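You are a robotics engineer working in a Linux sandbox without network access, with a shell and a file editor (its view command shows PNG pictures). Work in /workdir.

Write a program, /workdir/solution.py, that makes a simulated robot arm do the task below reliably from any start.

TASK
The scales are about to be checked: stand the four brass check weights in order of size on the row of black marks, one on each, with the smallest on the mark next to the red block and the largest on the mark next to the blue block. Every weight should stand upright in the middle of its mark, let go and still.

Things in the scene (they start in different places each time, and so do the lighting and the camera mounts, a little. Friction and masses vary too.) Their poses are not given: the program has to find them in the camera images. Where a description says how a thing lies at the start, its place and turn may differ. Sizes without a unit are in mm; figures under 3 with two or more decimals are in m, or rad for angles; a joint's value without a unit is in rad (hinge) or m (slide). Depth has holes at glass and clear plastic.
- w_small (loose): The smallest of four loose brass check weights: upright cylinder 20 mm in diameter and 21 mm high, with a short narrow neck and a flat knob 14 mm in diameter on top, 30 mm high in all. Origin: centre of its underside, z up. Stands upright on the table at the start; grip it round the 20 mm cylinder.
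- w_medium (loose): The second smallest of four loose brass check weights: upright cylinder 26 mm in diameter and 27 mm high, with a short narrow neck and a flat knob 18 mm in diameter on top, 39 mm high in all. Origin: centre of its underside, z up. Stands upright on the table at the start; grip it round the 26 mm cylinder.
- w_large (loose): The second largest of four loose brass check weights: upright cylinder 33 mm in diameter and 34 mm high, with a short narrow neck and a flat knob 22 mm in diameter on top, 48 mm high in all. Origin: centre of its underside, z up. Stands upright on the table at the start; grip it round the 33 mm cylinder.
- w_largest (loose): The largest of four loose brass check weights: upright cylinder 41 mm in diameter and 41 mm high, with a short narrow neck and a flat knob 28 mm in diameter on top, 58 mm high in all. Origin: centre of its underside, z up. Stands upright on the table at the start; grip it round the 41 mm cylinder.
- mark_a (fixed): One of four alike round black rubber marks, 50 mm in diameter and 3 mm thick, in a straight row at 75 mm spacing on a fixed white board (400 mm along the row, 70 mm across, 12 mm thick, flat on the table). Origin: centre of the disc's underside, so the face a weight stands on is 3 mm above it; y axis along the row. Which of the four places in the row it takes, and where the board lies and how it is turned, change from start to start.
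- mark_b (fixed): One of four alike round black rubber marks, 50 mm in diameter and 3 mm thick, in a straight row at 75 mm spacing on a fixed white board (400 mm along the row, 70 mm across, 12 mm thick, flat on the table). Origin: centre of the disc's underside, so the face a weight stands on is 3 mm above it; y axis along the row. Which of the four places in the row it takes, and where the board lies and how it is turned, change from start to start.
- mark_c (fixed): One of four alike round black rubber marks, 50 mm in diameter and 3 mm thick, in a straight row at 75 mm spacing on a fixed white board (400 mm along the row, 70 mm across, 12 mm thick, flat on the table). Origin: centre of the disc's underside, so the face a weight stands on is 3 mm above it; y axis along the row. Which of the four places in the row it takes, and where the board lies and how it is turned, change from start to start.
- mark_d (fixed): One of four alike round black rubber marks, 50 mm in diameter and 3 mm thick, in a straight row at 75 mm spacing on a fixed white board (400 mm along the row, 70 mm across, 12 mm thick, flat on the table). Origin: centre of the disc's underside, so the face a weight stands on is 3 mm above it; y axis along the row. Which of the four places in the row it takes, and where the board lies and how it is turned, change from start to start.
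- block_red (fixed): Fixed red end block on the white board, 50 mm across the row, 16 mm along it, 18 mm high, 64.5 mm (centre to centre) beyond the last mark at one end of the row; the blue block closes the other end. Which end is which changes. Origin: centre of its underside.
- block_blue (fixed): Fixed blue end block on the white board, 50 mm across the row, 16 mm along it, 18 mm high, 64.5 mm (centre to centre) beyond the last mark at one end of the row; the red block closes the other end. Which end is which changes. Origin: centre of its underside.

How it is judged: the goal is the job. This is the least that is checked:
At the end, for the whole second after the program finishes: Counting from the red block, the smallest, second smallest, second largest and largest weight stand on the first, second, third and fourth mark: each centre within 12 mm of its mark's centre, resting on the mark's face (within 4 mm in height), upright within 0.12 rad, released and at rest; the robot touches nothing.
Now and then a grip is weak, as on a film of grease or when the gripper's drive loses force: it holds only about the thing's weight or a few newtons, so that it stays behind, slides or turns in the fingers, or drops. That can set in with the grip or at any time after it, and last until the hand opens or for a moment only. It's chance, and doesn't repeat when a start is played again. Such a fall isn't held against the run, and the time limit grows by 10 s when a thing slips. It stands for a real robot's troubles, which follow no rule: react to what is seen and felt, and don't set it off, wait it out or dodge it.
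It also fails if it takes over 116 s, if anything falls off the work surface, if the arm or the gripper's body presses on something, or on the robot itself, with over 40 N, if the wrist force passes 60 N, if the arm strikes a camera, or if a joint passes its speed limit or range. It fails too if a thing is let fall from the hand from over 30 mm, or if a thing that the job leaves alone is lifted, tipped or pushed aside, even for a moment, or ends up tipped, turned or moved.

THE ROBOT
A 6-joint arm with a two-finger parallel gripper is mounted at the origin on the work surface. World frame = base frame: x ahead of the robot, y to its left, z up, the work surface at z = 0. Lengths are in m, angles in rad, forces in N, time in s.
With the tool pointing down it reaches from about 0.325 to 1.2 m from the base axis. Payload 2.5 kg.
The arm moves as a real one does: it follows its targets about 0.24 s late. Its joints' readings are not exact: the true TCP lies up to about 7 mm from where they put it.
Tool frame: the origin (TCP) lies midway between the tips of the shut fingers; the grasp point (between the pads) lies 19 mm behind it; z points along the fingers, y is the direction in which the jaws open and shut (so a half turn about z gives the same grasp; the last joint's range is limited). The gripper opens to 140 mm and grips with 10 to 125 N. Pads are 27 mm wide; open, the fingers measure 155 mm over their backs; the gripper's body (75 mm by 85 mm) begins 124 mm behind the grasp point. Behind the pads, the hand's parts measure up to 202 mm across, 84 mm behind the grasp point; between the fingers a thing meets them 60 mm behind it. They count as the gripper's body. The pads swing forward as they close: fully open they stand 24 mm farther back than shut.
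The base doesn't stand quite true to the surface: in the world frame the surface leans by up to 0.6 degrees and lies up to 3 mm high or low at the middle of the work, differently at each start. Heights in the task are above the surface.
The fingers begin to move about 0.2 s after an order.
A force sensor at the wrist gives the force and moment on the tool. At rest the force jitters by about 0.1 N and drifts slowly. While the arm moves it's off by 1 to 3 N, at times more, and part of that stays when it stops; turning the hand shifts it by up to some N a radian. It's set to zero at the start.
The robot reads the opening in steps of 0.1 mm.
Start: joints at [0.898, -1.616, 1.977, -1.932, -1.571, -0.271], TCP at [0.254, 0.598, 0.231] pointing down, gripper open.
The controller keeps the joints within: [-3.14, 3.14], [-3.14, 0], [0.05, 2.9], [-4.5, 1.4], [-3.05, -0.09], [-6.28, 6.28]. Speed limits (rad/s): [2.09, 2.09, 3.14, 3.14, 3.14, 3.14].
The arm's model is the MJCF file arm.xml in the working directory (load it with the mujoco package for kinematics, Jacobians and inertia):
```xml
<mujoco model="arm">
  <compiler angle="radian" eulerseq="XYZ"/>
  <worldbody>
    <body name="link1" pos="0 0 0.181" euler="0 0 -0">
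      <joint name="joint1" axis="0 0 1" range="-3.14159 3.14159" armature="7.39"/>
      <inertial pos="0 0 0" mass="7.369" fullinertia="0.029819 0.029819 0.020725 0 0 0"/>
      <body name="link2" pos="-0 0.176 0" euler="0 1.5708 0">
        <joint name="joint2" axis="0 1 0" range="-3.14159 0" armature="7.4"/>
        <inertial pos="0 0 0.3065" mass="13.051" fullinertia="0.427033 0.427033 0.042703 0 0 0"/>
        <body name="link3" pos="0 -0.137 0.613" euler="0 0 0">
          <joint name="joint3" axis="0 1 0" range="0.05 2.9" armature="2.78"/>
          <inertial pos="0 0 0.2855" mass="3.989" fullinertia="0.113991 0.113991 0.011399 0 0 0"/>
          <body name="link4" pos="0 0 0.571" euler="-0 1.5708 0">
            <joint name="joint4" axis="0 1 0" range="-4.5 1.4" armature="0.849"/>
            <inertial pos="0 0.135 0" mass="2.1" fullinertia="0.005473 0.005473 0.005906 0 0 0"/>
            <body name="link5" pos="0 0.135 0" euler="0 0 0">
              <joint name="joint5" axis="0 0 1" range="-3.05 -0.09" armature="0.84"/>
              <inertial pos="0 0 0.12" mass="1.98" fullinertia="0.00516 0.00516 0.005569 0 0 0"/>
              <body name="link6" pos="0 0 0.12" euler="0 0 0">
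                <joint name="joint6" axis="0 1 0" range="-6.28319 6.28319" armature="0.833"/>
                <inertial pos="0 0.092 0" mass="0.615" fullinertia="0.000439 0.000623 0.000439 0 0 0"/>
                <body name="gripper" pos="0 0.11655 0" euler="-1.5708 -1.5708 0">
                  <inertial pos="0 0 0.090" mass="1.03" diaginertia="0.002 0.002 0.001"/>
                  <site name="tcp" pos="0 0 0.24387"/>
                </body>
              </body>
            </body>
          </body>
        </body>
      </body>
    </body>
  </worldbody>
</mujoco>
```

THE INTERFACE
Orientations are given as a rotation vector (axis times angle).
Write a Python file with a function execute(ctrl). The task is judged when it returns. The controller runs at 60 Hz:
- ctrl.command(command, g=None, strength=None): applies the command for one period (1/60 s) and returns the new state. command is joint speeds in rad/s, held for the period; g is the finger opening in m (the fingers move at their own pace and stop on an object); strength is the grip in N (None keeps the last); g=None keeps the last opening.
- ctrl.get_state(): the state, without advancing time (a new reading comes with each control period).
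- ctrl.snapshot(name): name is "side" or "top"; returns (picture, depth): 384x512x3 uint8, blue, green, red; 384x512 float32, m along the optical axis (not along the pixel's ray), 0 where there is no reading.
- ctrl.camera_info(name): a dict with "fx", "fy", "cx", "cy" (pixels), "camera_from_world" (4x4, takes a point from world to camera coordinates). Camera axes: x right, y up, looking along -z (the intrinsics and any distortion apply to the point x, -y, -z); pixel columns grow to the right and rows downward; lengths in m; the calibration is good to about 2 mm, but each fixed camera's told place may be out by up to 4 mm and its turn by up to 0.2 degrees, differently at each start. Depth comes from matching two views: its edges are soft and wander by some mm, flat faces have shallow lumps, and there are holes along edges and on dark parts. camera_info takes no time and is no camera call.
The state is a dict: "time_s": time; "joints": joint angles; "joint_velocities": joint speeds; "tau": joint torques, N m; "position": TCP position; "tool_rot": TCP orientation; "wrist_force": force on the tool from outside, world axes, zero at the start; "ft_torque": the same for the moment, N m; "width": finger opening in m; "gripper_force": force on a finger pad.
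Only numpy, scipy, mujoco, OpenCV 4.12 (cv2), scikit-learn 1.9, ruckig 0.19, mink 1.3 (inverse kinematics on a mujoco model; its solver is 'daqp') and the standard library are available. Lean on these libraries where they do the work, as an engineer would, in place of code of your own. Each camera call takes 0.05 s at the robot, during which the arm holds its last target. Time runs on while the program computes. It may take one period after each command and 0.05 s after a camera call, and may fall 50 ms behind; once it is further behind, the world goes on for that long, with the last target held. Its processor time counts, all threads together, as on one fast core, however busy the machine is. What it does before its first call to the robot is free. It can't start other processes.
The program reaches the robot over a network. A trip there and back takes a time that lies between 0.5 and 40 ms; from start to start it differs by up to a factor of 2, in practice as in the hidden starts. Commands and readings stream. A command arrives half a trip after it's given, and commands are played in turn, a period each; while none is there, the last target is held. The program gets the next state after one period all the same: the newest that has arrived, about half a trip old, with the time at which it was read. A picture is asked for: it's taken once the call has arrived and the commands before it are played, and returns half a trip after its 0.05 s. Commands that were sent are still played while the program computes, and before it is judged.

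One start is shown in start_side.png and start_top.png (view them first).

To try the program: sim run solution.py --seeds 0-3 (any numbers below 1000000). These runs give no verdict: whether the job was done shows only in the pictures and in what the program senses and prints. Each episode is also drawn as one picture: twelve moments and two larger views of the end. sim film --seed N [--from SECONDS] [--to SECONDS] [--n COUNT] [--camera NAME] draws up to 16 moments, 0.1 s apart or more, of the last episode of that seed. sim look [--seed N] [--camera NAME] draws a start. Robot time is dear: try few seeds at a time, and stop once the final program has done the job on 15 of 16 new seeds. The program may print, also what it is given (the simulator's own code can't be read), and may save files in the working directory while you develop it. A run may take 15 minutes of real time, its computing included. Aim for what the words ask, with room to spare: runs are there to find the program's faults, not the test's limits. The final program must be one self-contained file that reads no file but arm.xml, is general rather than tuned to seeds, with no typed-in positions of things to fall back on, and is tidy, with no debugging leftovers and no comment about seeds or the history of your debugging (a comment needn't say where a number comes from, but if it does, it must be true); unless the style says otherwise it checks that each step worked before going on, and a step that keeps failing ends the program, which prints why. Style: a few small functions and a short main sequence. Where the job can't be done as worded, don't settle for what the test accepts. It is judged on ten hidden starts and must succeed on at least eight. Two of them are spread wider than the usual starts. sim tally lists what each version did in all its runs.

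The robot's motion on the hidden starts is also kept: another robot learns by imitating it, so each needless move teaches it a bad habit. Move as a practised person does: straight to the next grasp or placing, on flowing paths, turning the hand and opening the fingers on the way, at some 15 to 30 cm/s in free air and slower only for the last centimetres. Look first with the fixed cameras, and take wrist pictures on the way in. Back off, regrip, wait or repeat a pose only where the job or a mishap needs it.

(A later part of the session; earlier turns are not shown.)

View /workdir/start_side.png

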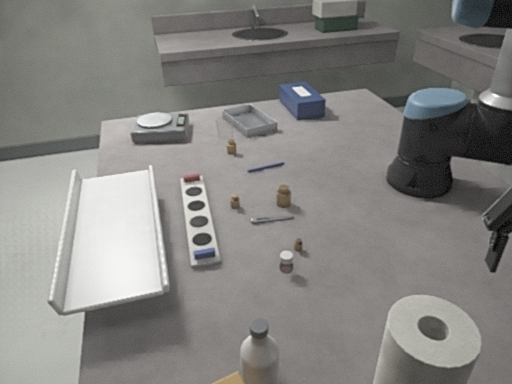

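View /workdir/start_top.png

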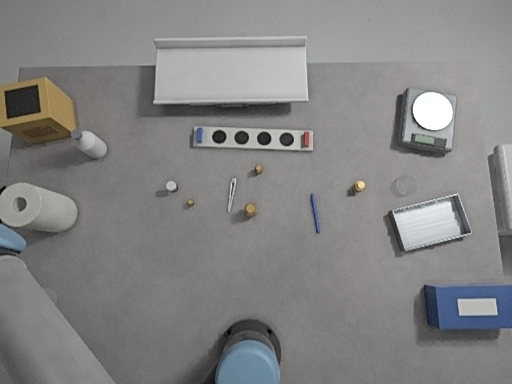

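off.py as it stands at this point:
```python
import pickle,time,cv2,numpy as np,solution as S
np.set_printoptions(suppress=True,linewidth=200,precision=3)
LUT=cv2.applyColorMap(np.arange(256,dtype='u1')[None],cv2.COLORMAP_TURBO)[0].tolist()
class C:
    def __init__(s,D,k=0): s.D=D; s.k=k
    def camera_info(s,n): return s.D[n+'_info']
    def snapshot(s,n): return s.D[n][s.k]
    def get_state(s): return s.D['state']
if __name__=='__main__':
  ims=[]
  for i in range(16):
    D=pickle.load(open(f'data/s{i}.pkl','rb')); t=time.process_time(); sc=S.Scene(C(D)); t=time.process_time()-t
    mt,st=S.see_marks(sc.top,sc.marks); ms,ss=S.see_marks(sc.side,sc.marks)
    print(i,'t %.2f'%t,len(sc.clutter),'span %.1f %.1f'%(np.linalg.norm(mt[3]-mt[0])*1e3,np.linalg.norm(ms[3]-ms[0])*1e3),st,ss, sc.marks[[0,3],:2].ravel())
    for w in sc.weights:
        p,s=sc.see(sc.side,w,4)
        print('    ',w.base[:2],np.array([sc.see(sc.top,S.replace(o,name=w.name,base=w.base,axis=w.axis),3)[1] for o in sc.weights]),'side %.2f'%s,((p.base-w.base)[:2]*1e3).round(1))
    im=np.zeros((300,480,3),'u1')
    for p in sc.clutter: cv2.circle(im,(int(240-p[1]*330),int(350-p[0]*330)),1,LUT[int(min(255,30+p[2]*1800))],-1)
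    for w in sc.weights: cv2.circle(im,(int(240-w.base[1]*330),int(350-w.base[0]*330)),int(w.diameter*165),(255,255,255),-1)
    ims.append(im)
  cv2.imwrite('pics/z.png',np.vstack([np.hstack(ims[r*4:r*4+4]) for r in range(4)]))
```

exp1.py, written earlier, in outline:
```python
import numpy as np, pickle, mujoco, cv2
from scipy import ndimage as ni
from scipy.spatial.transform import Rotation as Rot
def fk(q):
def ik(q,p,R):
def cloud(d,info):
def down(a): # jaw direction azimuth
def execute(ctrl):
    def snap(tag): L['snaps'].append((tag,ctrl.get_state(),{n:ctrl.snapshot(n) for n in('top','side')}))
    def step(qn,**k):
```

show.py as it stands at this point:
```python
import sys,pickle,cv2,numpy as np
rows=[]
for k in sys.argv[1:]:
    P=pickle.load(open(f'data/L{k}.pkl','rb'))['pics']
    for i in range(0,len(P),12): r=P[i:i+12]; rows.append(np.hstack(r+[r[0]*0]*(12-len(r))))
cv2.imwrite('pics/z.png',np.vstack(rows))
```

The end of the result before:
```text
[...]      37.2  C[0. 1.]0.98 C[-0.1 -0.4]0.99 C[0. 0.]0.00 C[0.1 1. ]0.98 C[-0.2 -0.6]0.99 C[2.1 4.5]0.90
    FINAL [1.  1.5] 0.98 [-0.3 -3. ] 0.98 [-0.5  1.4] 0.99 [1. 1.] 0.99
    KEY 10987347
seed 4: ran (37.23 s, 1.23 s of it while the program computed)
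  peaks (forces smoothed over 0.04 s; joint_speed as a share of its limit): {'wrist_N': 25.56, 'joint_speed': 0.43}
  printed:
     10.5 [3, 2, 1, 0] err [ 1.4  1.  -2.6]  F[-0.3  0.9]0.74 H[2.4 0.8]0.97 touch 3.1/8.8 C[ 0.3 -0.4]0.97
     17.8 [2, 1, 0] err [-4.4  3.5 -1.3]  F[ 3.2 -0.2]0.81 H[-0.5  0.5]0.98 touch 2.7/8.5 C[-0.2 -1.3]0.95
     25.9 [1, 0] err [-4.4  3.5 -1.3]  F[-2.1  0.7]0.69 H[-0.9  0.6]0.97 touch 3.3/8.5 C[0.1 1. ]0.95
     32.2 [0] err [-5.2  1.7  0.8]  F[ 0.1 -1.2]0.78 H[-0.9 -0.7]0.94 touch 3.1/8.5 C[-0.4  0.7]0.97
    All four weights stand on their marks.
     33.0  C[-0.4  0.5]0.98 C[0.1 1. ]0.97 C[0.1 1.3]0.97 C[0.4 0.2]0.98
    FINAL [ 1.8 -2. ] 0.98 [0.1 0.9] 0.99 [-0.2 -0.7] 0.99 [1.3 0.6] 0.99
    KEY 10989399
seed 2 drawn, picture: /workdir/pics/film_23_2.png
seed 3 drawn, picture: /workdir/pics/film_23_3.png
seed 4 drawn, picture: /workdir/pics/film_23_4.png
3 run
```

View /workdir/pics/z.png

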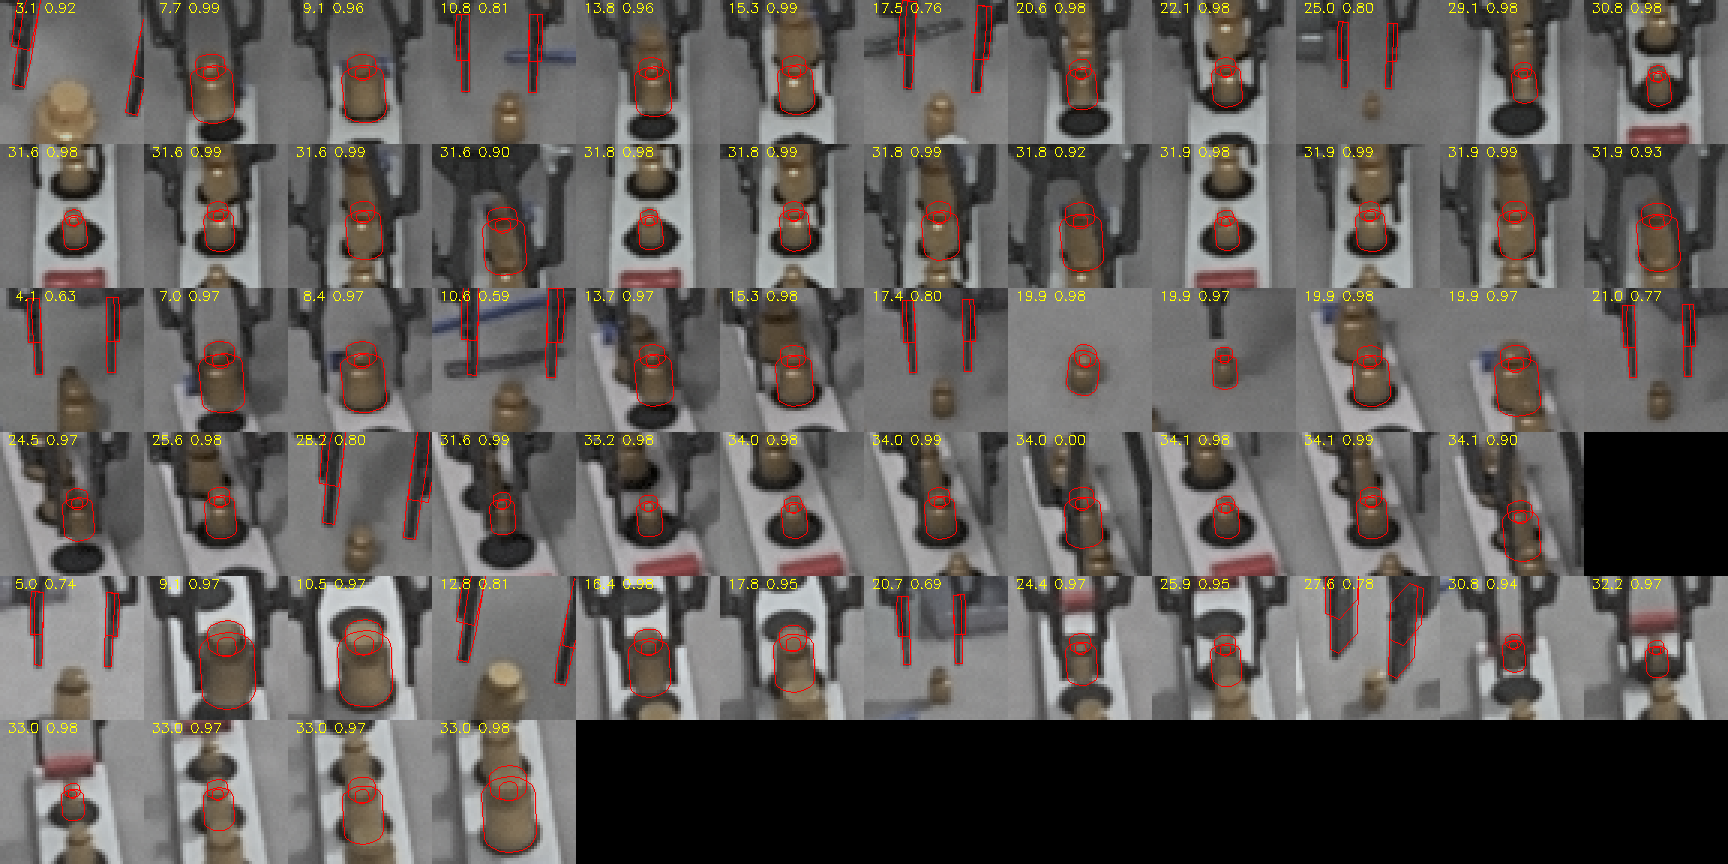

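```bash
cd /workdir; cat > an.py <<'E'
from off import *
from itertools import product
keys=['10909954','10987347','10989399']
Ls=[pickle.load(open(f'data/L{k}.pkl','rb')) for k in keys]
A=np.array(Ls[1]['st']); A[:,1:7]*=1e3; A[:,10]*=1e3
np.set_printoptions(precision=2)
for r in A[(A[:,0]>17.9)&(A[:,0]<19.6)][::4]: print(r)
print()
for r in A[(A[:,0]>21.6)&(A[:,0]<22.9)][::4]: print(r)
print()
for r in A[(A[:,0]>24.7)&(A[:,0]<25.6)][::2]: print(r)
cam=S.Camera.__new__(S.Camera)
def fit(l,th,th2,lo,hi,bl,gap):
    cam.matrix=l['M']; g=l['im'].astype('f4').mean(2); R=l['R']; tip=l['tip']-l['err']
    b=S.hand_boxes(l['w']+gap)[:4].copy(); h=(l['w']+gap)/2
    b[0,1,1]=h+th;b[1,0,1]=-h-th;b[2,1,1]=h+th2;b[3,0,1]=-h-th2
    f=[tip+np.array(list(product(*x.T)))@R.T for x in b]; e=np.vstack([x[1::2] for x in f[:2]]); win=np.vstack([e,e-.015*R[:,2]])
    if hi==0:
        g=g/cv2.morphologyEx(g,cv2.MORPH_CLOSE,np.ones((lo,lo))); ft=-np.minimum(g,.85)
    else: ft=-np.clip(g,lo,hi)
    return cam.match(ft,f,6,window=win,blur=bl)
F=[l for L in Ls for l in L['looks'] if not l['held']]
for p in [(.0075,.012,60,105,.6,0),(.0075,.012,40,128,.6,0),(.006,.010,40,128,.6,0),(.005,.010,40,128,.6,0),(.005,.008,40,128,.6,0),(.005,.008,40,128,.6,.002),(.006,.008,40,128,.4,0),(.006,.010,0,255,.6,0),(.006,.010,13,0,.6,0),(.0075,.010,13,0,.6,0)]:
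    r=[fit(l,*p) for l in F]; print(p,np.array([x[1] for x in r]),np.mean([x[0] for x in r],0))
for l in F: print((l['after']-l['target'])*1e3,(l['tip']-l['after'])*1e3)
E
OMP_NUM_THREADS=1 timeout 300 python an.py
```

```text
[  17.92  512.72 -241.55   11.39  512.91 -241.84   37.95   -0.34    0.38   -0.28   50.      0.  ]
[  17.98  512.72 -241.55    8.66  512.91 -241.79   30.88    0.31   -0.43   -0.44   50.      0.  ]
[  18.05  512.72 -241.55    8.1   512.82 -241.7    23.97   -0.47   -0.08   -0.51   50.      0.  ]
[  18.12  512.72 -241.55    8.1   512.72 -241.59   18.18   -0.53   -0.3    -0.82   50.      0.  ]
[  18.18  512.72 -241.55    8.1   512.66 -241.53   14.13    0.7    -0.78   -0.76   50.      0.  ]
[  18.25  512.72 -241.55    8.1   512.62 -241.5    11.51    0.59    0.3    -0.67   50.      0.  ]
[  18.32  512.72 -241.55    8.1   512.65 -241.5    10.01    0.33    0.46    0.2    50.      0.  ]
[  18.38  512.72 -241.55    8.1   512.66 -241.52    9.16    0.02   -0.14   -0.03   50.      0.  ]
[  18.45  512.72 -241.55    8.1   512.68 -241.53    8.69    0.01    0.19   -0.31   49.25    0.  ]
[  18.52  512.72 -241.55    8.1   512.7  -241.55    8.43    0.17   -0.3     0.     42.98    0.  ]
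[  18.58  512.72 -241.55    8.1   512.71 -241.54    8.28    0.14   -0.27   -0.45   36.4     0.  ]
[  18.65  512.72 -241.55    8.1   512.71 -241.56    8.2     0.09   -0.06   -0.24   29.7     0.  ]
[  18.72  512.72 -241.55    8.1   512.75 -241.6     8.22   -1.45    0.86    5.98   24.41   21.49]
[  18.78  512.72 -241.55    8.1   512.82 -241.65    8.28   -1.1     0.76    3.8    24.41   21.34]
[  18.85  512.72 -241.55    8.66  512.82 -241.65    8.27   -1.34    0.82    4.12   24.41   21.36]
[  18.92  512.72 -241.55   11.34  512.82 -241.65    8.25   -0.49    0.21    2.39   24.41   21.47]
[  18.98  512.93 -241.02   17.77  512.75 -241.59    8.33   -0.02    0.09   -0.74   25.6     5.35]
[  19.05  513.91 -238.48   28.38  512.65 -241.49    9.09    0.13    0.05   -1.12   25.6     3.74]
[  19.12  516.28 -232.41   41.97  512.63 -241.27   11.49   -0.24   -0.38   -1.4    25.7     3.44]
[  19.18  520.23 -222.28   56.85  512.88 -240.42   16.41   -1.38   -1.75   -1.85   25.6     2.8 ]
[  19.25  525.6  -208.5    71.29  513.86 -238.13   24.23   -0.54   -1.81   -0.36   25.6     1.31]
[  19.32  530.67 -195.48   82.    515.93 -233.5    34.66    0.2    -1.56   -2.09   14.26    0.48]
[  19.38  532.45 -190.91   85.68  519.28 -226.01   46.81    0.1    -2.82   -0.47    0.22    0.  ]
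[  19.45  533.01 -189.46   86.84  523.43 -216.4    59.1    -0.91    0.34    0.39    0.      0.  ]
[  19.52  533.13 -189.17   87.11  527.11 -207.4    69.24    1.17   -0.17    0.68    0.      0.  ]
[  19.58  533.13 -189.17   88.03  529.66 -200.53   76.41    0.51    1.28    1.22    0.      0.  ]

[  21.61  512.72 -241.55    8.38  512.9  -241.71   28.77   -0.63    0.26    0.07   50.      0.  ]
[  21.68  512.72 -241.55    8.1   512.81 -241.66   22.17   -0.74   -0.05    0.18   50.      0.  ]
[  21.74  512.72 -241.55    8.1   512.7  -241.56   16.87    0.34   -0.04   -0.52   50.      0.  ]
[  21.81  512.72 -241.55    8.1   512.63 -241.51   13.26    0.21   -0.17   -0.26   50.      0.  ]
[  21.88  512.72 -241.55    8.1   512.64 -241.49   11.02    0.45    0.19   -0.29   50.      0.  ]
[  21.94  512.72 -241.55    8.1   512.65 -241.49    9.72   -0.38    0.3    -0.14   50.      0.  ]
[  22.01  512.72 -241.55    8.1   512.66 -241.53    9.     -0.05    0.27   -0.32   50.      0.  ]
[  22.07  512.72 -241.55    8.1   512.7  -241.54    8.61   -0.04    0.1    -0.47   46.33    0.  ]
[  22.14  512.72 -241.55    8.1   512.7  -241.54    8.38   -0.13   -0.16   -0.54   39.74    0.  ]
[  22.21  512.72 -241.55    8.1   512.7  -241.55    8.25    0.03   -0.04   -0.31   33.05    0.  ]
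[  22.27  512.72 -241.55    8.1   512.77 -241.59    8.23   -0.34   -0.18   -0.02   26.35    0.  ]
[  22.34  512.72 -241.55    8.1   512.87 -241.7     8.34   -1.51    1.53    5.25   24.41   21.45]
[  22.41  512.72 -241.55    8.22  512.88 -241.71    8.34   -1.53    1.31    5.68   24.41   21.46]
[  22.48  512.72 -241.55    9.63  512.88 -241.7     8.34   -1.54    1.45    5.75   24.41   21.47]
[  22.54  512.76 -241.44   14.02  512.88 -241.7     8.38   -0.77    0.78    3.58   24.41   21.38]
[  22.61  513.28 -240.11   22.59  512.69 -241.54    8.59    0.14   -0.12   -1.61   24.41   21.45]
[  22.68  514.9  -235.96   34.91  512.57 -241.31    9.97   -0.43   -0.75   -1.9    24.41   21.45]
[  22.74  518.06 -227.86   49.35  512.64 -240.88   13.52    1.06    0.35   -2.31   24.41   21.46]
[  22.81  522.77 -215.76   64.23  513.21 -239.45   19.9    -0.69   -1.09   -2.63   24.41   21.46]
[  22.88  528.64 -200.68   77.82  514.7  -236.11   29.11   -0.85   -1.1    -3.3    24.41   21.46]

[ 24.72 626.05  43.29  37.35 624.04  43.47  47.74   0.16  -0.15  -0.86  23.87  27.19]
[ 24.75 626.05  43.29  34.55 624.34  43.44  47.2    0.12  -0.13  -0.73  23.87  27.19]
[ 24.78 626.05  43.29  31.98 624.68  43.42  46.37  -0.11   0.13  -0.43  23.87  27.19]
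[ 24.82 626.05  43.29  29.83 625.    43.39  45.19   0.08   0.6   -0.89  23.87  27.19]
[ 24.85 626.05  43.29  28.31 625.26  43.36  43.69   0.19   0.16  -1.3   23.87  27.19]
[ 24.88 626.05  43.29  27.39 625.45  43.34  41.89  -0.24   0.06  -0.31  23.87  27.19]
[ 24.92 626.05  43.29  26.89 625.6   43.33  39.92   0.39  -0.07  -0.96  23.87  27.19]
[ 24.95 626.05  43.29  26.6  625.69  43.32  37.87  -0.41   0.16  -0.29  23.87  27.19]
[ 24.98 626.05  43.29  26.33 625.72  43.32  35.86  -0.34   1.5   -1.92  23.87  27.19]
[ 25.02 626.05  43.29  26.07 625.75  43.32  34.02   0.05   0.76  -1.17  23.87  27.19]
[ 25.05 626.05  43.29  25.8  625.75  43.33  32.41   0.56   1.18  -1.36  23.87  27.19]
[ 25.08 626.05  43.29  25.53 625.75  43.32  31.05  -0.03   0.34  -2.14  23.87  27.19]
[ 25.12 626.05  43.29  25.27 625.78  43.32  29.94   0.22   0.65  -2.    23.87  27.19]
[ 25.15 626.05  43.29  25.   625.8   43.32  29.     0.37   0.16  -1.56  23.87  27.19]
[ 25.18 626.05  43.29  24.73 625.83  43.32  28.23   0.68   0.15  -1.11  23.87  27.19]
[ 25.22 626.05  43.29  24.47 625.84  43.31  27.58   0.43   0.49  -1.71  23.87  27.19]
[ 25.25 626.05  43.29  24.2  625.87  43.31  27.02   0.41   0.35  -1.52  23.87  27.21]
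[ 25.28 626.05  43.29  27.19 625.96  43.29  26.65  -7.7    1.83  16.8   23.87  28.74]
[ 25.32 626.05  43.29  27.19 626.11  43.26  26.51 -14.43   2.63  28.47  23.87  29.75]
[ 25.35 626.05  43.29  27.19 626.2   43.24  26.39 -19.13   3.24  37.17  23.87  30.59]
[ 25.38 626.05  43.29  27.19 626.26  43.24  26.39 -20.6    3.56  38.86  23.87  30.8 ]
[ 25.42 626.05  43.29  27.19 626.23  43.25  26.49 -17.27   2.97  30.43  23.87  30.01]
[ 25.45 626.05  43.29  27.19 626.15  43.27  26.6  -13.28   2.16  22.43  23.87  29.26]
[ 25.48 626.05  43.29  27.19 626.09  43.29  26.69  -9.9    1.19  15.86  23.87  28.67]
[ 25.52 626.05  43.29  27.19 626.04  43.3   26.76  -1.74   0.34   3.57  24.84  15.54]
[ 25.55 626.05  43.29  27.19 626.09  43.3   26.78  -0.06   0.24  -0.09  31.75   0.  ]
[ 25.58 626.05  43.29  27.19 626.09  43.29  26.82  -0.2    0.18  -0.2   39.96   0.  ]
(0.0075, 0.012, 60, 105, 0.6, 0) [0.91 0.82 0.76 0.83 0.63 0.59 0.8  0.75 0.77 0.74 0.84 0.7  0.78] [0.4  0.18]
(0.0075, 0.012, 40, 128, 0.6, 0) [0.85 0.81 0.77 0.85 0.64 0.6  0.78 0.74 0.74 0.77 0.84 0.68 0.78] [0.39 0.23]
(0.006, 0.01, 40, 128, 0.6, 0) [0.81 0.78 0.73 0.81 0.63 0.57 0.76 0.72 0.71 0.77 0.81 0.67 0.79] [0.35 0.57]
(0.005, 0.01, 40, 128, 0.6, 0) [0.81 0.77 0.72 0.8  0.62 0.56 0.75 0.71 0.7  0.77 0.8  0.68 0.79] [0.34 0.69]
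(0.005, 0.008, 40, 128, 0.6, 0) [0.75 0.72 0.66 0.75 0.59 0.52 0.69 0.66 0.65 0.7  0.74 0.62 0.79] [0.33 0.86]
(0.005, 0.008, 40, 128, 0.6, 0.002) [0.81 0.78 0.72 0.8  0.64 0.56 0.76 0.72 0.71 0.79 0.81 0.67 0.8 ] [0.34 0.68]
(0.006, 0.008, 40, 128, 0.4, 0) [0.75 0.71 0.66 0.73 0.59 0.52 0.69 0.66 0.65 0.7  0.73 0.61 0.78] [0.33 0.72]
(0.006, 0.01, 0, 255, 0.6, 0) [0.79 0.78 0.73 0.81 0.64 0.57 0.76 0.72 0.71 0.79 0.79 0.64 0.78] [0.36 0.63]
(0.006, 0.01, 13, 0, 0.6, 0) [0.84 0.8  0.77 0.84 0.71 0.6  0.83 0.8  0.77 0.81 0.88 0.73 0.84] [0.35 0.64]
(0.0075, 0.01, 13, 0, 0.6, 0) [0.84 0.8  0.77 0.84 0.7  0.6  0.82 0.79 0.77 0.8  0.87 0.72 0.83] [0.37 0.48]
[-0.37  0.3   1.24] [-0.17  0.15  0.59]
[ 1.32 -0.45  0.87] [ 0.53 -0.18  0.33]
[ 1.09 -0.97  0.36] [ 0.42 -0.38  0.11]
[0.93 1.12 0.12] [0.38 0.45 0.04]
[-0.44  1.42  0.08] [-0.2   0.66  0.04]
[ 0.74 -1.11  0.26] [ 0.4  -0.59  0.14]
[0.68 1.16 0.45] [0.37 0.63 0.24]
[0.4  1.09 0.87] [0.2  0.5  0.42]
[ 0.56 -1.27  0.09] [ 0.3  -0.68  0.06]
[-0.09  1.5   0.1 ] [-0.03  0.59  0.05]
[ 1.1  -0.92  0.21] [ 0.43 -0.37  0.08]
[0.48 1.39 0.1 ] [0.2  0.55 0.03]
[ 0.41 -1.16  0.77] [ 0.17 -0.46  0.29]
```

```bash
cd /workdir; cat > an2.py <<'E'
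exec(open('an.py').read().split("for r in A[")[0])
d=np.abs(np.diff(A[:,10:12],axis=0)); 
for r in A[(A[:,0]>22.9)&(A[:,0]<24.7)][::4]: print(r)
src=open('an.py').read(); exec(src[src.index('cam=S.Camera'):src.index('for p in [(')].replace(".mean(2)",".max(2)"))
for p in [(.0075,.012,60,105,.6,0),(.0075,.012,50,90,.6,0),(.009,.012,60,105,.6,0),(.0075,.015,60,105,.6,0),(.0075,.012,60,105,.9,0),(.0075,.012,60,105,.6,.003),(.0075,.012,60,105,.6,.005),(.0075,.012,60,105,.6,.007),(.0075,.012,13,0,.6,.003),(.006,.012,60,105,.6,.005)]:
    r=[fit(l,*p) for l in F]; print(p,np.array([x[1] for x in r]),np.mean([x[0] for x in r],0))
T=[]
for l in F:
    cam.matrix=l['M']; c=(cam.project(l['tip'])-[24,34]).astype(int); T.append(l['im'][c[1]:c[1]+48,c[0]:c[0]+48])
cv2.imwrite('pics/z.png',cv2.resize(np.vstack([np.hstack(T[:6]),np.hstack(T[6:12])]),None,fx=6,fy=6,interpolation=cv2.INTER_NEAREST))
E
OMP_NUM_THREADS=1 timeout 300 python an2.py
```

View /workdir/pics/z.png

```text
[  22.91  531.82 -192.52   83.61  515.88 -233.47   34.6    -1.12   -0.35   -1.12   24.41   21.53]
[  22.98  538.3  -175.91   92.18  519.2  -225.93   46.74   -0.55   -0.69   -1.74   24.73   16.94]
[  23.04  544.78 -159.27   96.57  523.7  -215.51   59.38    1.23   -0.44   -1.11   25.06   11.16]
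[  23.11  551.26 -142.64   97.98  529.04 -202.72   71.12   -1.48    0.12   -1.06   23.87   27.18]
[  23.18  557.74 -126.01   98.1   534.87 -188.33   80.73   -0.19   -1.85    0.86   23.87   27.19]
[  23.24  564.22 -109.38   98.1   540.93 -172.93   87.65   -0.1     0.32   -0.61   23.87   27.19]
[  23.31  570.7   -92.75   98.1   547.08 -156.95   92.06    2.08   -0.39   -0.06   23.87   27.19]
[  23.38  577.18  -76.12   98.1   553.32 -140.64   94.66    2.15   -0.81   -0.36   23.87   27.19]
[  23.44  583.66  -59.49   98.1   559.62 -124.19   96.15    1.03    1.2    -1.82   23.87   27.18]
[  23.51  590.14  -42.86   98.1   565.99 -107.68   97.     -0.79   -0.53   -1.48   23.87   27.18]
[ 23.57 596.62 -26.23  97.81 572.4  -91.13  97.47   0.2    0.31  -2.4   23.87  27.18]
[ 23.64 603.1   -9.6   95.8  578.83 -74.56  97.74   0.03  -0.14  -0.55  23.87  27.18]
[ 23.71 609.43   6.67  90.43 585.29 -57.96  97.78  -0.23  -0.96  -0.95  23.87  27.18]
[ 23.77 615.08  21.15  81.88 591.81 -41.41  97.34   1.08  -0.34  -0.59  23.87  27.19]
[ 23.84 619.41  32.29  71.82 598.34 -24.95  95.53   0.87   2.48  -1.22  23.87  27.19]
[ 23.91 622.17  39.37  61.97 604.63  -9.01  91.62   1.16   2.37   0.63  23.87  27.19]
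[ 23.98 623.46  42.66  54.07 610.26   5.59  85.53  -0.41   0.79  -0.22  23.87  27.19]
[ 24.04 623.8   43.54  49.64 614.89  17.94  77.85   2.44   2.72  -0.75  23.87  27.19]
[ 24.11 623.81  43.57  48.22 618.26  27.41  69.65   0.46   2.04  -1.2   23.87  27.19]
[ 24.18 623.81  43.57  48.1  620.43  33.96  62.26   0.6    1.22  -1.99  23.87  27.19]
[ 24.24 623.81  43.57  48.1  621.72  38.05  56.7    0.48   1.37  -1.81  23.87  27.19]
[ 24.31 623.81  43.57  48.1  622.49  40.47  53.02   0.15   0.37  -2.55  23.87  27.19]
[ 24.38 623.81  43.57  48.1  622.97  41.87  50.82   0.45   0.16  -1.76  23.87  27.19]
[ 24.52 623.93  43.56  47.98 623.49  43.1   48.81   0.01   0.04  -1.16  23.87  27.19]
[ 24.58 624.93  43.43  46.63 623.57  43.33  48.45  -0.03   0.12  -1.24  23.87  27.19]
[ 24.65 625.93  43.3   42.78 623.66  43.44  48.2    0.14   0.08  -1.16  23.87  27.19]
(0.0075, 0.012, 60, 105, 0.6, 0) [0.92 0.89 0.77 0.85 0.73 0.64 0.85 0.82 0.82 0.78 0.9  0.73 0.8 ] [0.4 0.2]
(0.0075, 0.012, 50, 90, 0.6, 0) [0.89 0.9  0.8  0.89 0.8  0.7  0.9  0.88 0.87 0.71 0.9  0.77 0.76] [ 0.47 -0.18]
(0.009, 0.012, 60, 105, 0.6, 0) [0.88 0.88 0.74 0.82 0.71 0.64 0.83 0.8  0.79 0.76 0.88 0.7  0.78] [0.42 0.02]
(0.0075, 0.015, 60, 105, 0.6, 0) [0.91 0.89 0.78 0.86 0.71 0.63 0.85 0.8  0.79 0.75 0.88 0.72 0.8 ] [ 0.39 -0.03]
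(0.0075, 0.012, 60, 105, 0.9, 0) [0.92 0.89 0.77 0.85 0.72 0.64 0.84 0.8  0.82 0.77 0.9  0.71 0.8 ] [0.38 0.23]
(0.0075, 0.012, 60, 105, 0.6, 0.003) [0.91 0.89 0.77 0.82 0.72 0.63 0.85 0.8  0.8  0.79 0.89 0.72 0.79] [ 0.4  -0.07]
(0.0075, 0.012, 60, 105, 0.6, 0.005) [0.85 0.84 0.71 0.8  0.68 0.6  0.79 0.74 0.74 0.   0.84 0.   0.79] [ 0.46 -0.46]
(0.0075, 0.012, 60, 105, 0.6, 0.007) [0.   0.75 0.65 0.75 0.61 0.55 0.72 0.68 0.   0.   0.77 0.   0.77] [ 0.12 -0.7 ]
(0.0075, 0.012, 13, 0, 0.6, 0.003) [0.88 0.87 0.82 0.87 0.79 0.67 0.89 0.86 0.83 0.85 0.91 0.74 0.83] [0.39 0.05]
(0.006, 0.012, 60, 105, 0.6, 0.005) [0.89 0.86 0.75 0.82 0.71 0.62 0.83 0.78 0.79 0.79 0.87 0.72 0.8 ] [ 0.4  -0.24]
```

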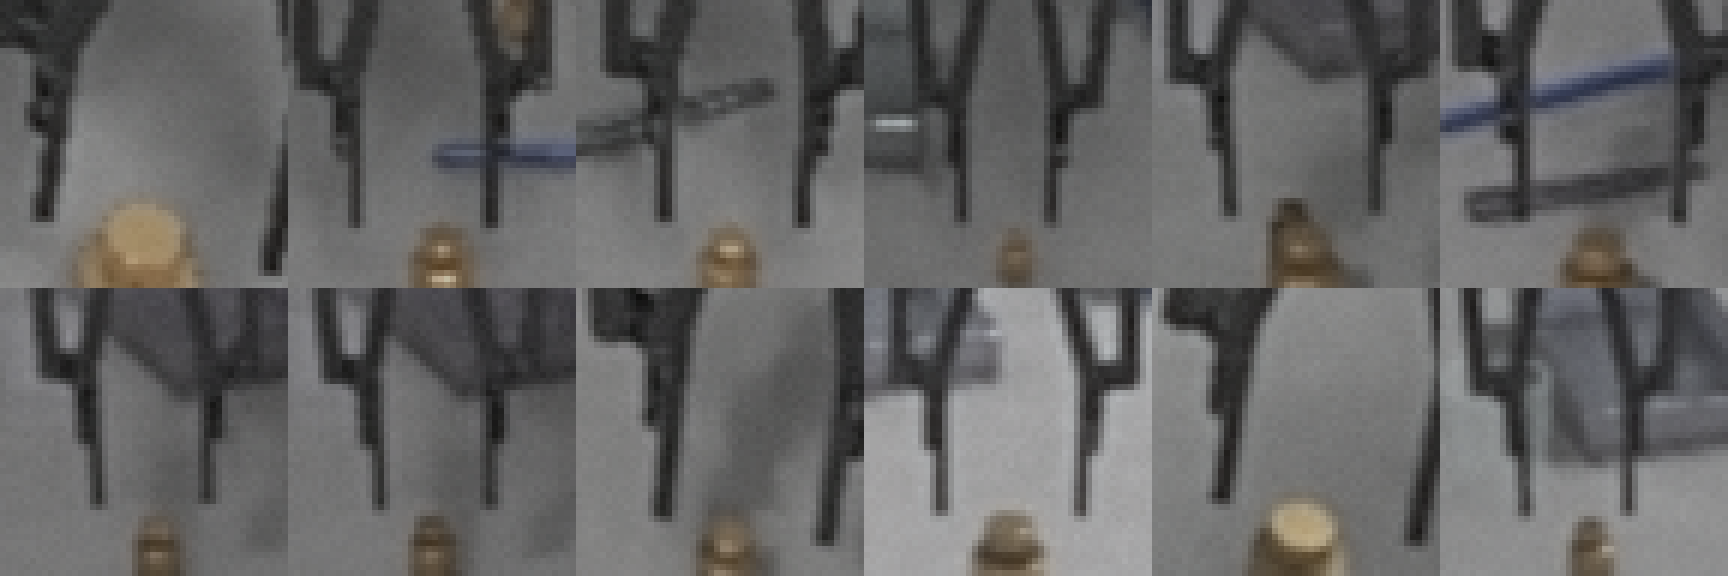

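```bash
cd /workdir; cat > an3.py <<'E'
exec(open('an.py').read().split("A=np.array")[0]); np.set_printoptions(precision=1)
src=open('an.py').read(); exec(src[src.index('cam=S.Camera'):src.index('for p in [(')].replace(".mean(2)",".max(2)"))
from exp1 import *
def J(q):
    fk(q); j=np.zeros((6,6)); mujoco.mj_jacSite(M,D,j[:3],j[3:],0); return j[:3]
for name,basis in (('const',lambda l:np.eye(3)*.004),('rot',lambda l:np.c_[np.eye(3)*.003,np.cross(S.UP,l['tip'])*.007]),('joints',lambda l:np.c_[np.eye(3)*.002,J(l['q'])*[.005,.003,.003,.003,.003,0]])):
  print(name)
  for L in Ls:
    Hs=[];ys=[];out=[]
    for l in L['looks']:
        if l['held']: continue
        sh,s=fit(l,.0075,.012,55,100,.6,.0015); s_=S.unit(l['tip']-cam.origin); B=np.array([S.across(s_),np.cross(s_,S.across(s_))])
        y=B@cam.displacement(l['tip']-l['err'],sh,B); H=B@basis(l)
        x=np.zeros(H.shape[1])
        def sol(): Hh=np.vstack(Hs)/.0012; return np.linalg.solve(Hh.T@Hh+np.eye(H.shape[1]),Hh.T@np.concatenate(ys)/.0012)
        if Hs: x=sol()
        inn=y-H@x; Hs.append(H); ys.append(y); x=sol()
        out.append('%s inn%s e%s'%(l['tip'][:2].round(2).tolist(),inn*1e3,basis(l)@x*1e3))
    print('  ',*out,'res',(np.vstack(Hs)@x-np.concatenate(ys))*1e3,'x',x,sep='\n     ')
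E
OMP_NUM_THREADS=1 timeout 300 python an3.py
```

```text
const
  
     [0.46, 0.42] inn[-2.3 -1.3] e[-1.4  1.9 -0.8]
     [0.51, -0.08] inn[ 6.9 -3.9] e[ 2.3  2.7 -1.8]
     [0.48, 0.12] inn[0.8 0.4] e[ 2.6  2.6 -1.6]
     [0.4, -0.36] inn[ 6.9 -1.1] e[ 4.4  2.8 -1.4]
     res
     [ 4.7 -3.1 -1.5  2.2  1.2 -0.6 -5.2  1. ]
     x
     [ 1.1  0.7 -0.3]
  
     [0.52, -0.17] inn[-0.7  3.5] e[-1.  -1.4  2.8]
     [0.49, 0.11] inn[-3.  -0.4] e[-2.   0.3  3.5]
     [0.51, -0.24] inn[1.9 0.2] e[-1.3  0.7  3.8]
     [0.51, -0.24] inn[1.4 0.1] e[-1.   0.8  4. ]
     [0.48, 0.4] inn[-4.8  0.8] e[-1.2  3.6  5.7]
     res
     [-1.2 -0.   1.3 -0.  -1.7  0.3 -1.8  0.2  3.3 -1.4]
     x
     [-0.3  0.9  1.4]
  
     [0.41, -0.2] inn[ 1. -2.] e[ 1.2  0.5 -1.6]
     [0.43, 0.37] inn[-6.1  3.5] e[-1.4  2.3  0.5]
     [0.49, -0.33] inn[ 3.9 -1.7] e[0.2 3.1 0.7]
     [0.55, 0.2] inn[-5.2  5.9] e[-2.3  0.1 -0.3]
     res
     [-3.2  2.   3.6 -0.9 -4.2  2.1  3.9 -4. ]
     x
     [-0.6  0.  -0.1]
rot
  
     [0.46, 0.42] inn[-2.3 -1.3] e[-1.3  2.1 -0.6]
     [0.51, -0.08] inn[ 5.7 -3.8] e[ 4.9  3.6 -1.7]
     [0.48, 0.12] inn[0.7 0.7] e[ 2.8  3.2 -1.4]
     [0.4, -0.36] inn[ 1.6 -0.8] e[ 9.   2.  -1.7]
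     res
     [ 0.3 -1.3 -0.6  1.5 -0.3 -0.7 -0.6  0.5]
     x
     [ 1.5 -1.  -0.6  1.8]
  
     [0.52, -0.17] inn[-0.7  3.5] e[-1.2 -2.8  2. ]
     [0.49, 0.11] inn[-4.1 -0.3] e[-2.4  0.9  3.7]
     [0.51, -0.24] inn[1.  0.4] e[-0.4  1.5  4.1]
     [0.51, -0.24] inn[0.6 0.3] e[-0.2  1.6  4.3]
     [0.48, 0.4] inn[-2.  0.] e[-4.9  2.6  5. ]
     res
     [-0.2 -0.5  0.3  0.1 -0.1 -0.2 -0.3 -0.2  0.5 -0. ]
     x
     [-0.6 -0.4  1.7  1.1]
  
     [0.41, -0.2] inn[ 1. -2.] e[ 1.3  1.1 -1.2]
     [0.43, 0.37] inn[-5.   3.2] e[-4.5  2.6  0.3]
     [0.49, -0.33] inn[ 0.2 -0.6] e[ 2.8  3.2 -0. ]
     [0.55, 0.2] inn[-2.1  6.1] e[-4.4  1.4 -0.3]
     res
     [-0.8  1.8  0.3  0.8 -0.7  1.4  1.4 -4.4]
     x
     [-0.7 -1.6 -0.1  1.6]
joints
  
     [0.46, 0.42] inn[-2.3 -1.3] e[-1.5  1.7 -0.9]
     [0.51, -0.08] inn[ 5.8 -3.6] e[ 4.3  3.6 -1.3]
     [0.48, 0.12] inn[0.9 0.6] e[ 2.7  3.4 -1.1]
     [0.4, -0.36] inn[ 2.7 -1.3] e[ 8.5  2.3 -1.3]
     res
     [ 0.3 -1.6 -0.8  1.6 -0.4 -0.7 -1.2  0.8]
     x
     [ 2.1 -1.  -0.5  1.9  0.1  0.  -0.1  0.9  0. ]
  
     [0.52, -0.17] inn[-0.7  3.5] e[-0.9 -2.3  2.2]
     [0.49, 0.11] inn[-4.1  0. ] e[-2.1  0.7  3.3]
     [0.51, -0.24] inn[1.1 0.4] e[-0.6  1.   3.9]
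     [0.51, -0.24] inn[0.7 0.3] e[-0.3  1.1  4.1]
     [0.48, 0.4] inn[-2.7  0.6] e[-4.4  2.9  5. ]
     res
     [-0.2 -0.5  0.6 -0.2 -0.2 -0.1 -0.3 -0.1  0.8 -0.4]
     x
     [-1.2 -0.4  1.4  1.3 -1.  -0.3  0.2  0.3  0. ]
  
     [0.41, -0.2] inn[ 1. -2.] e[ 1.1  1.  -1.2]
     [0.43, 0.37] inn[-5.  3.] e[-4.1  2.6  0.5]
     [0.49, -0.33] inn[ 0.7 -0.6] e[2.7 4.2 0.4]
     [0.55, 0.2] inn[-2.3  6. ] e[-4.1  2.4  0.9]
     res
     [-1.2  1.1  0.7  0.9 -1.   1.1  1.4 -4.3]
     x
     [ 0.  -1.4  0.8  1.7 -0.6  0.9  0.5  0.7  0. ]
```

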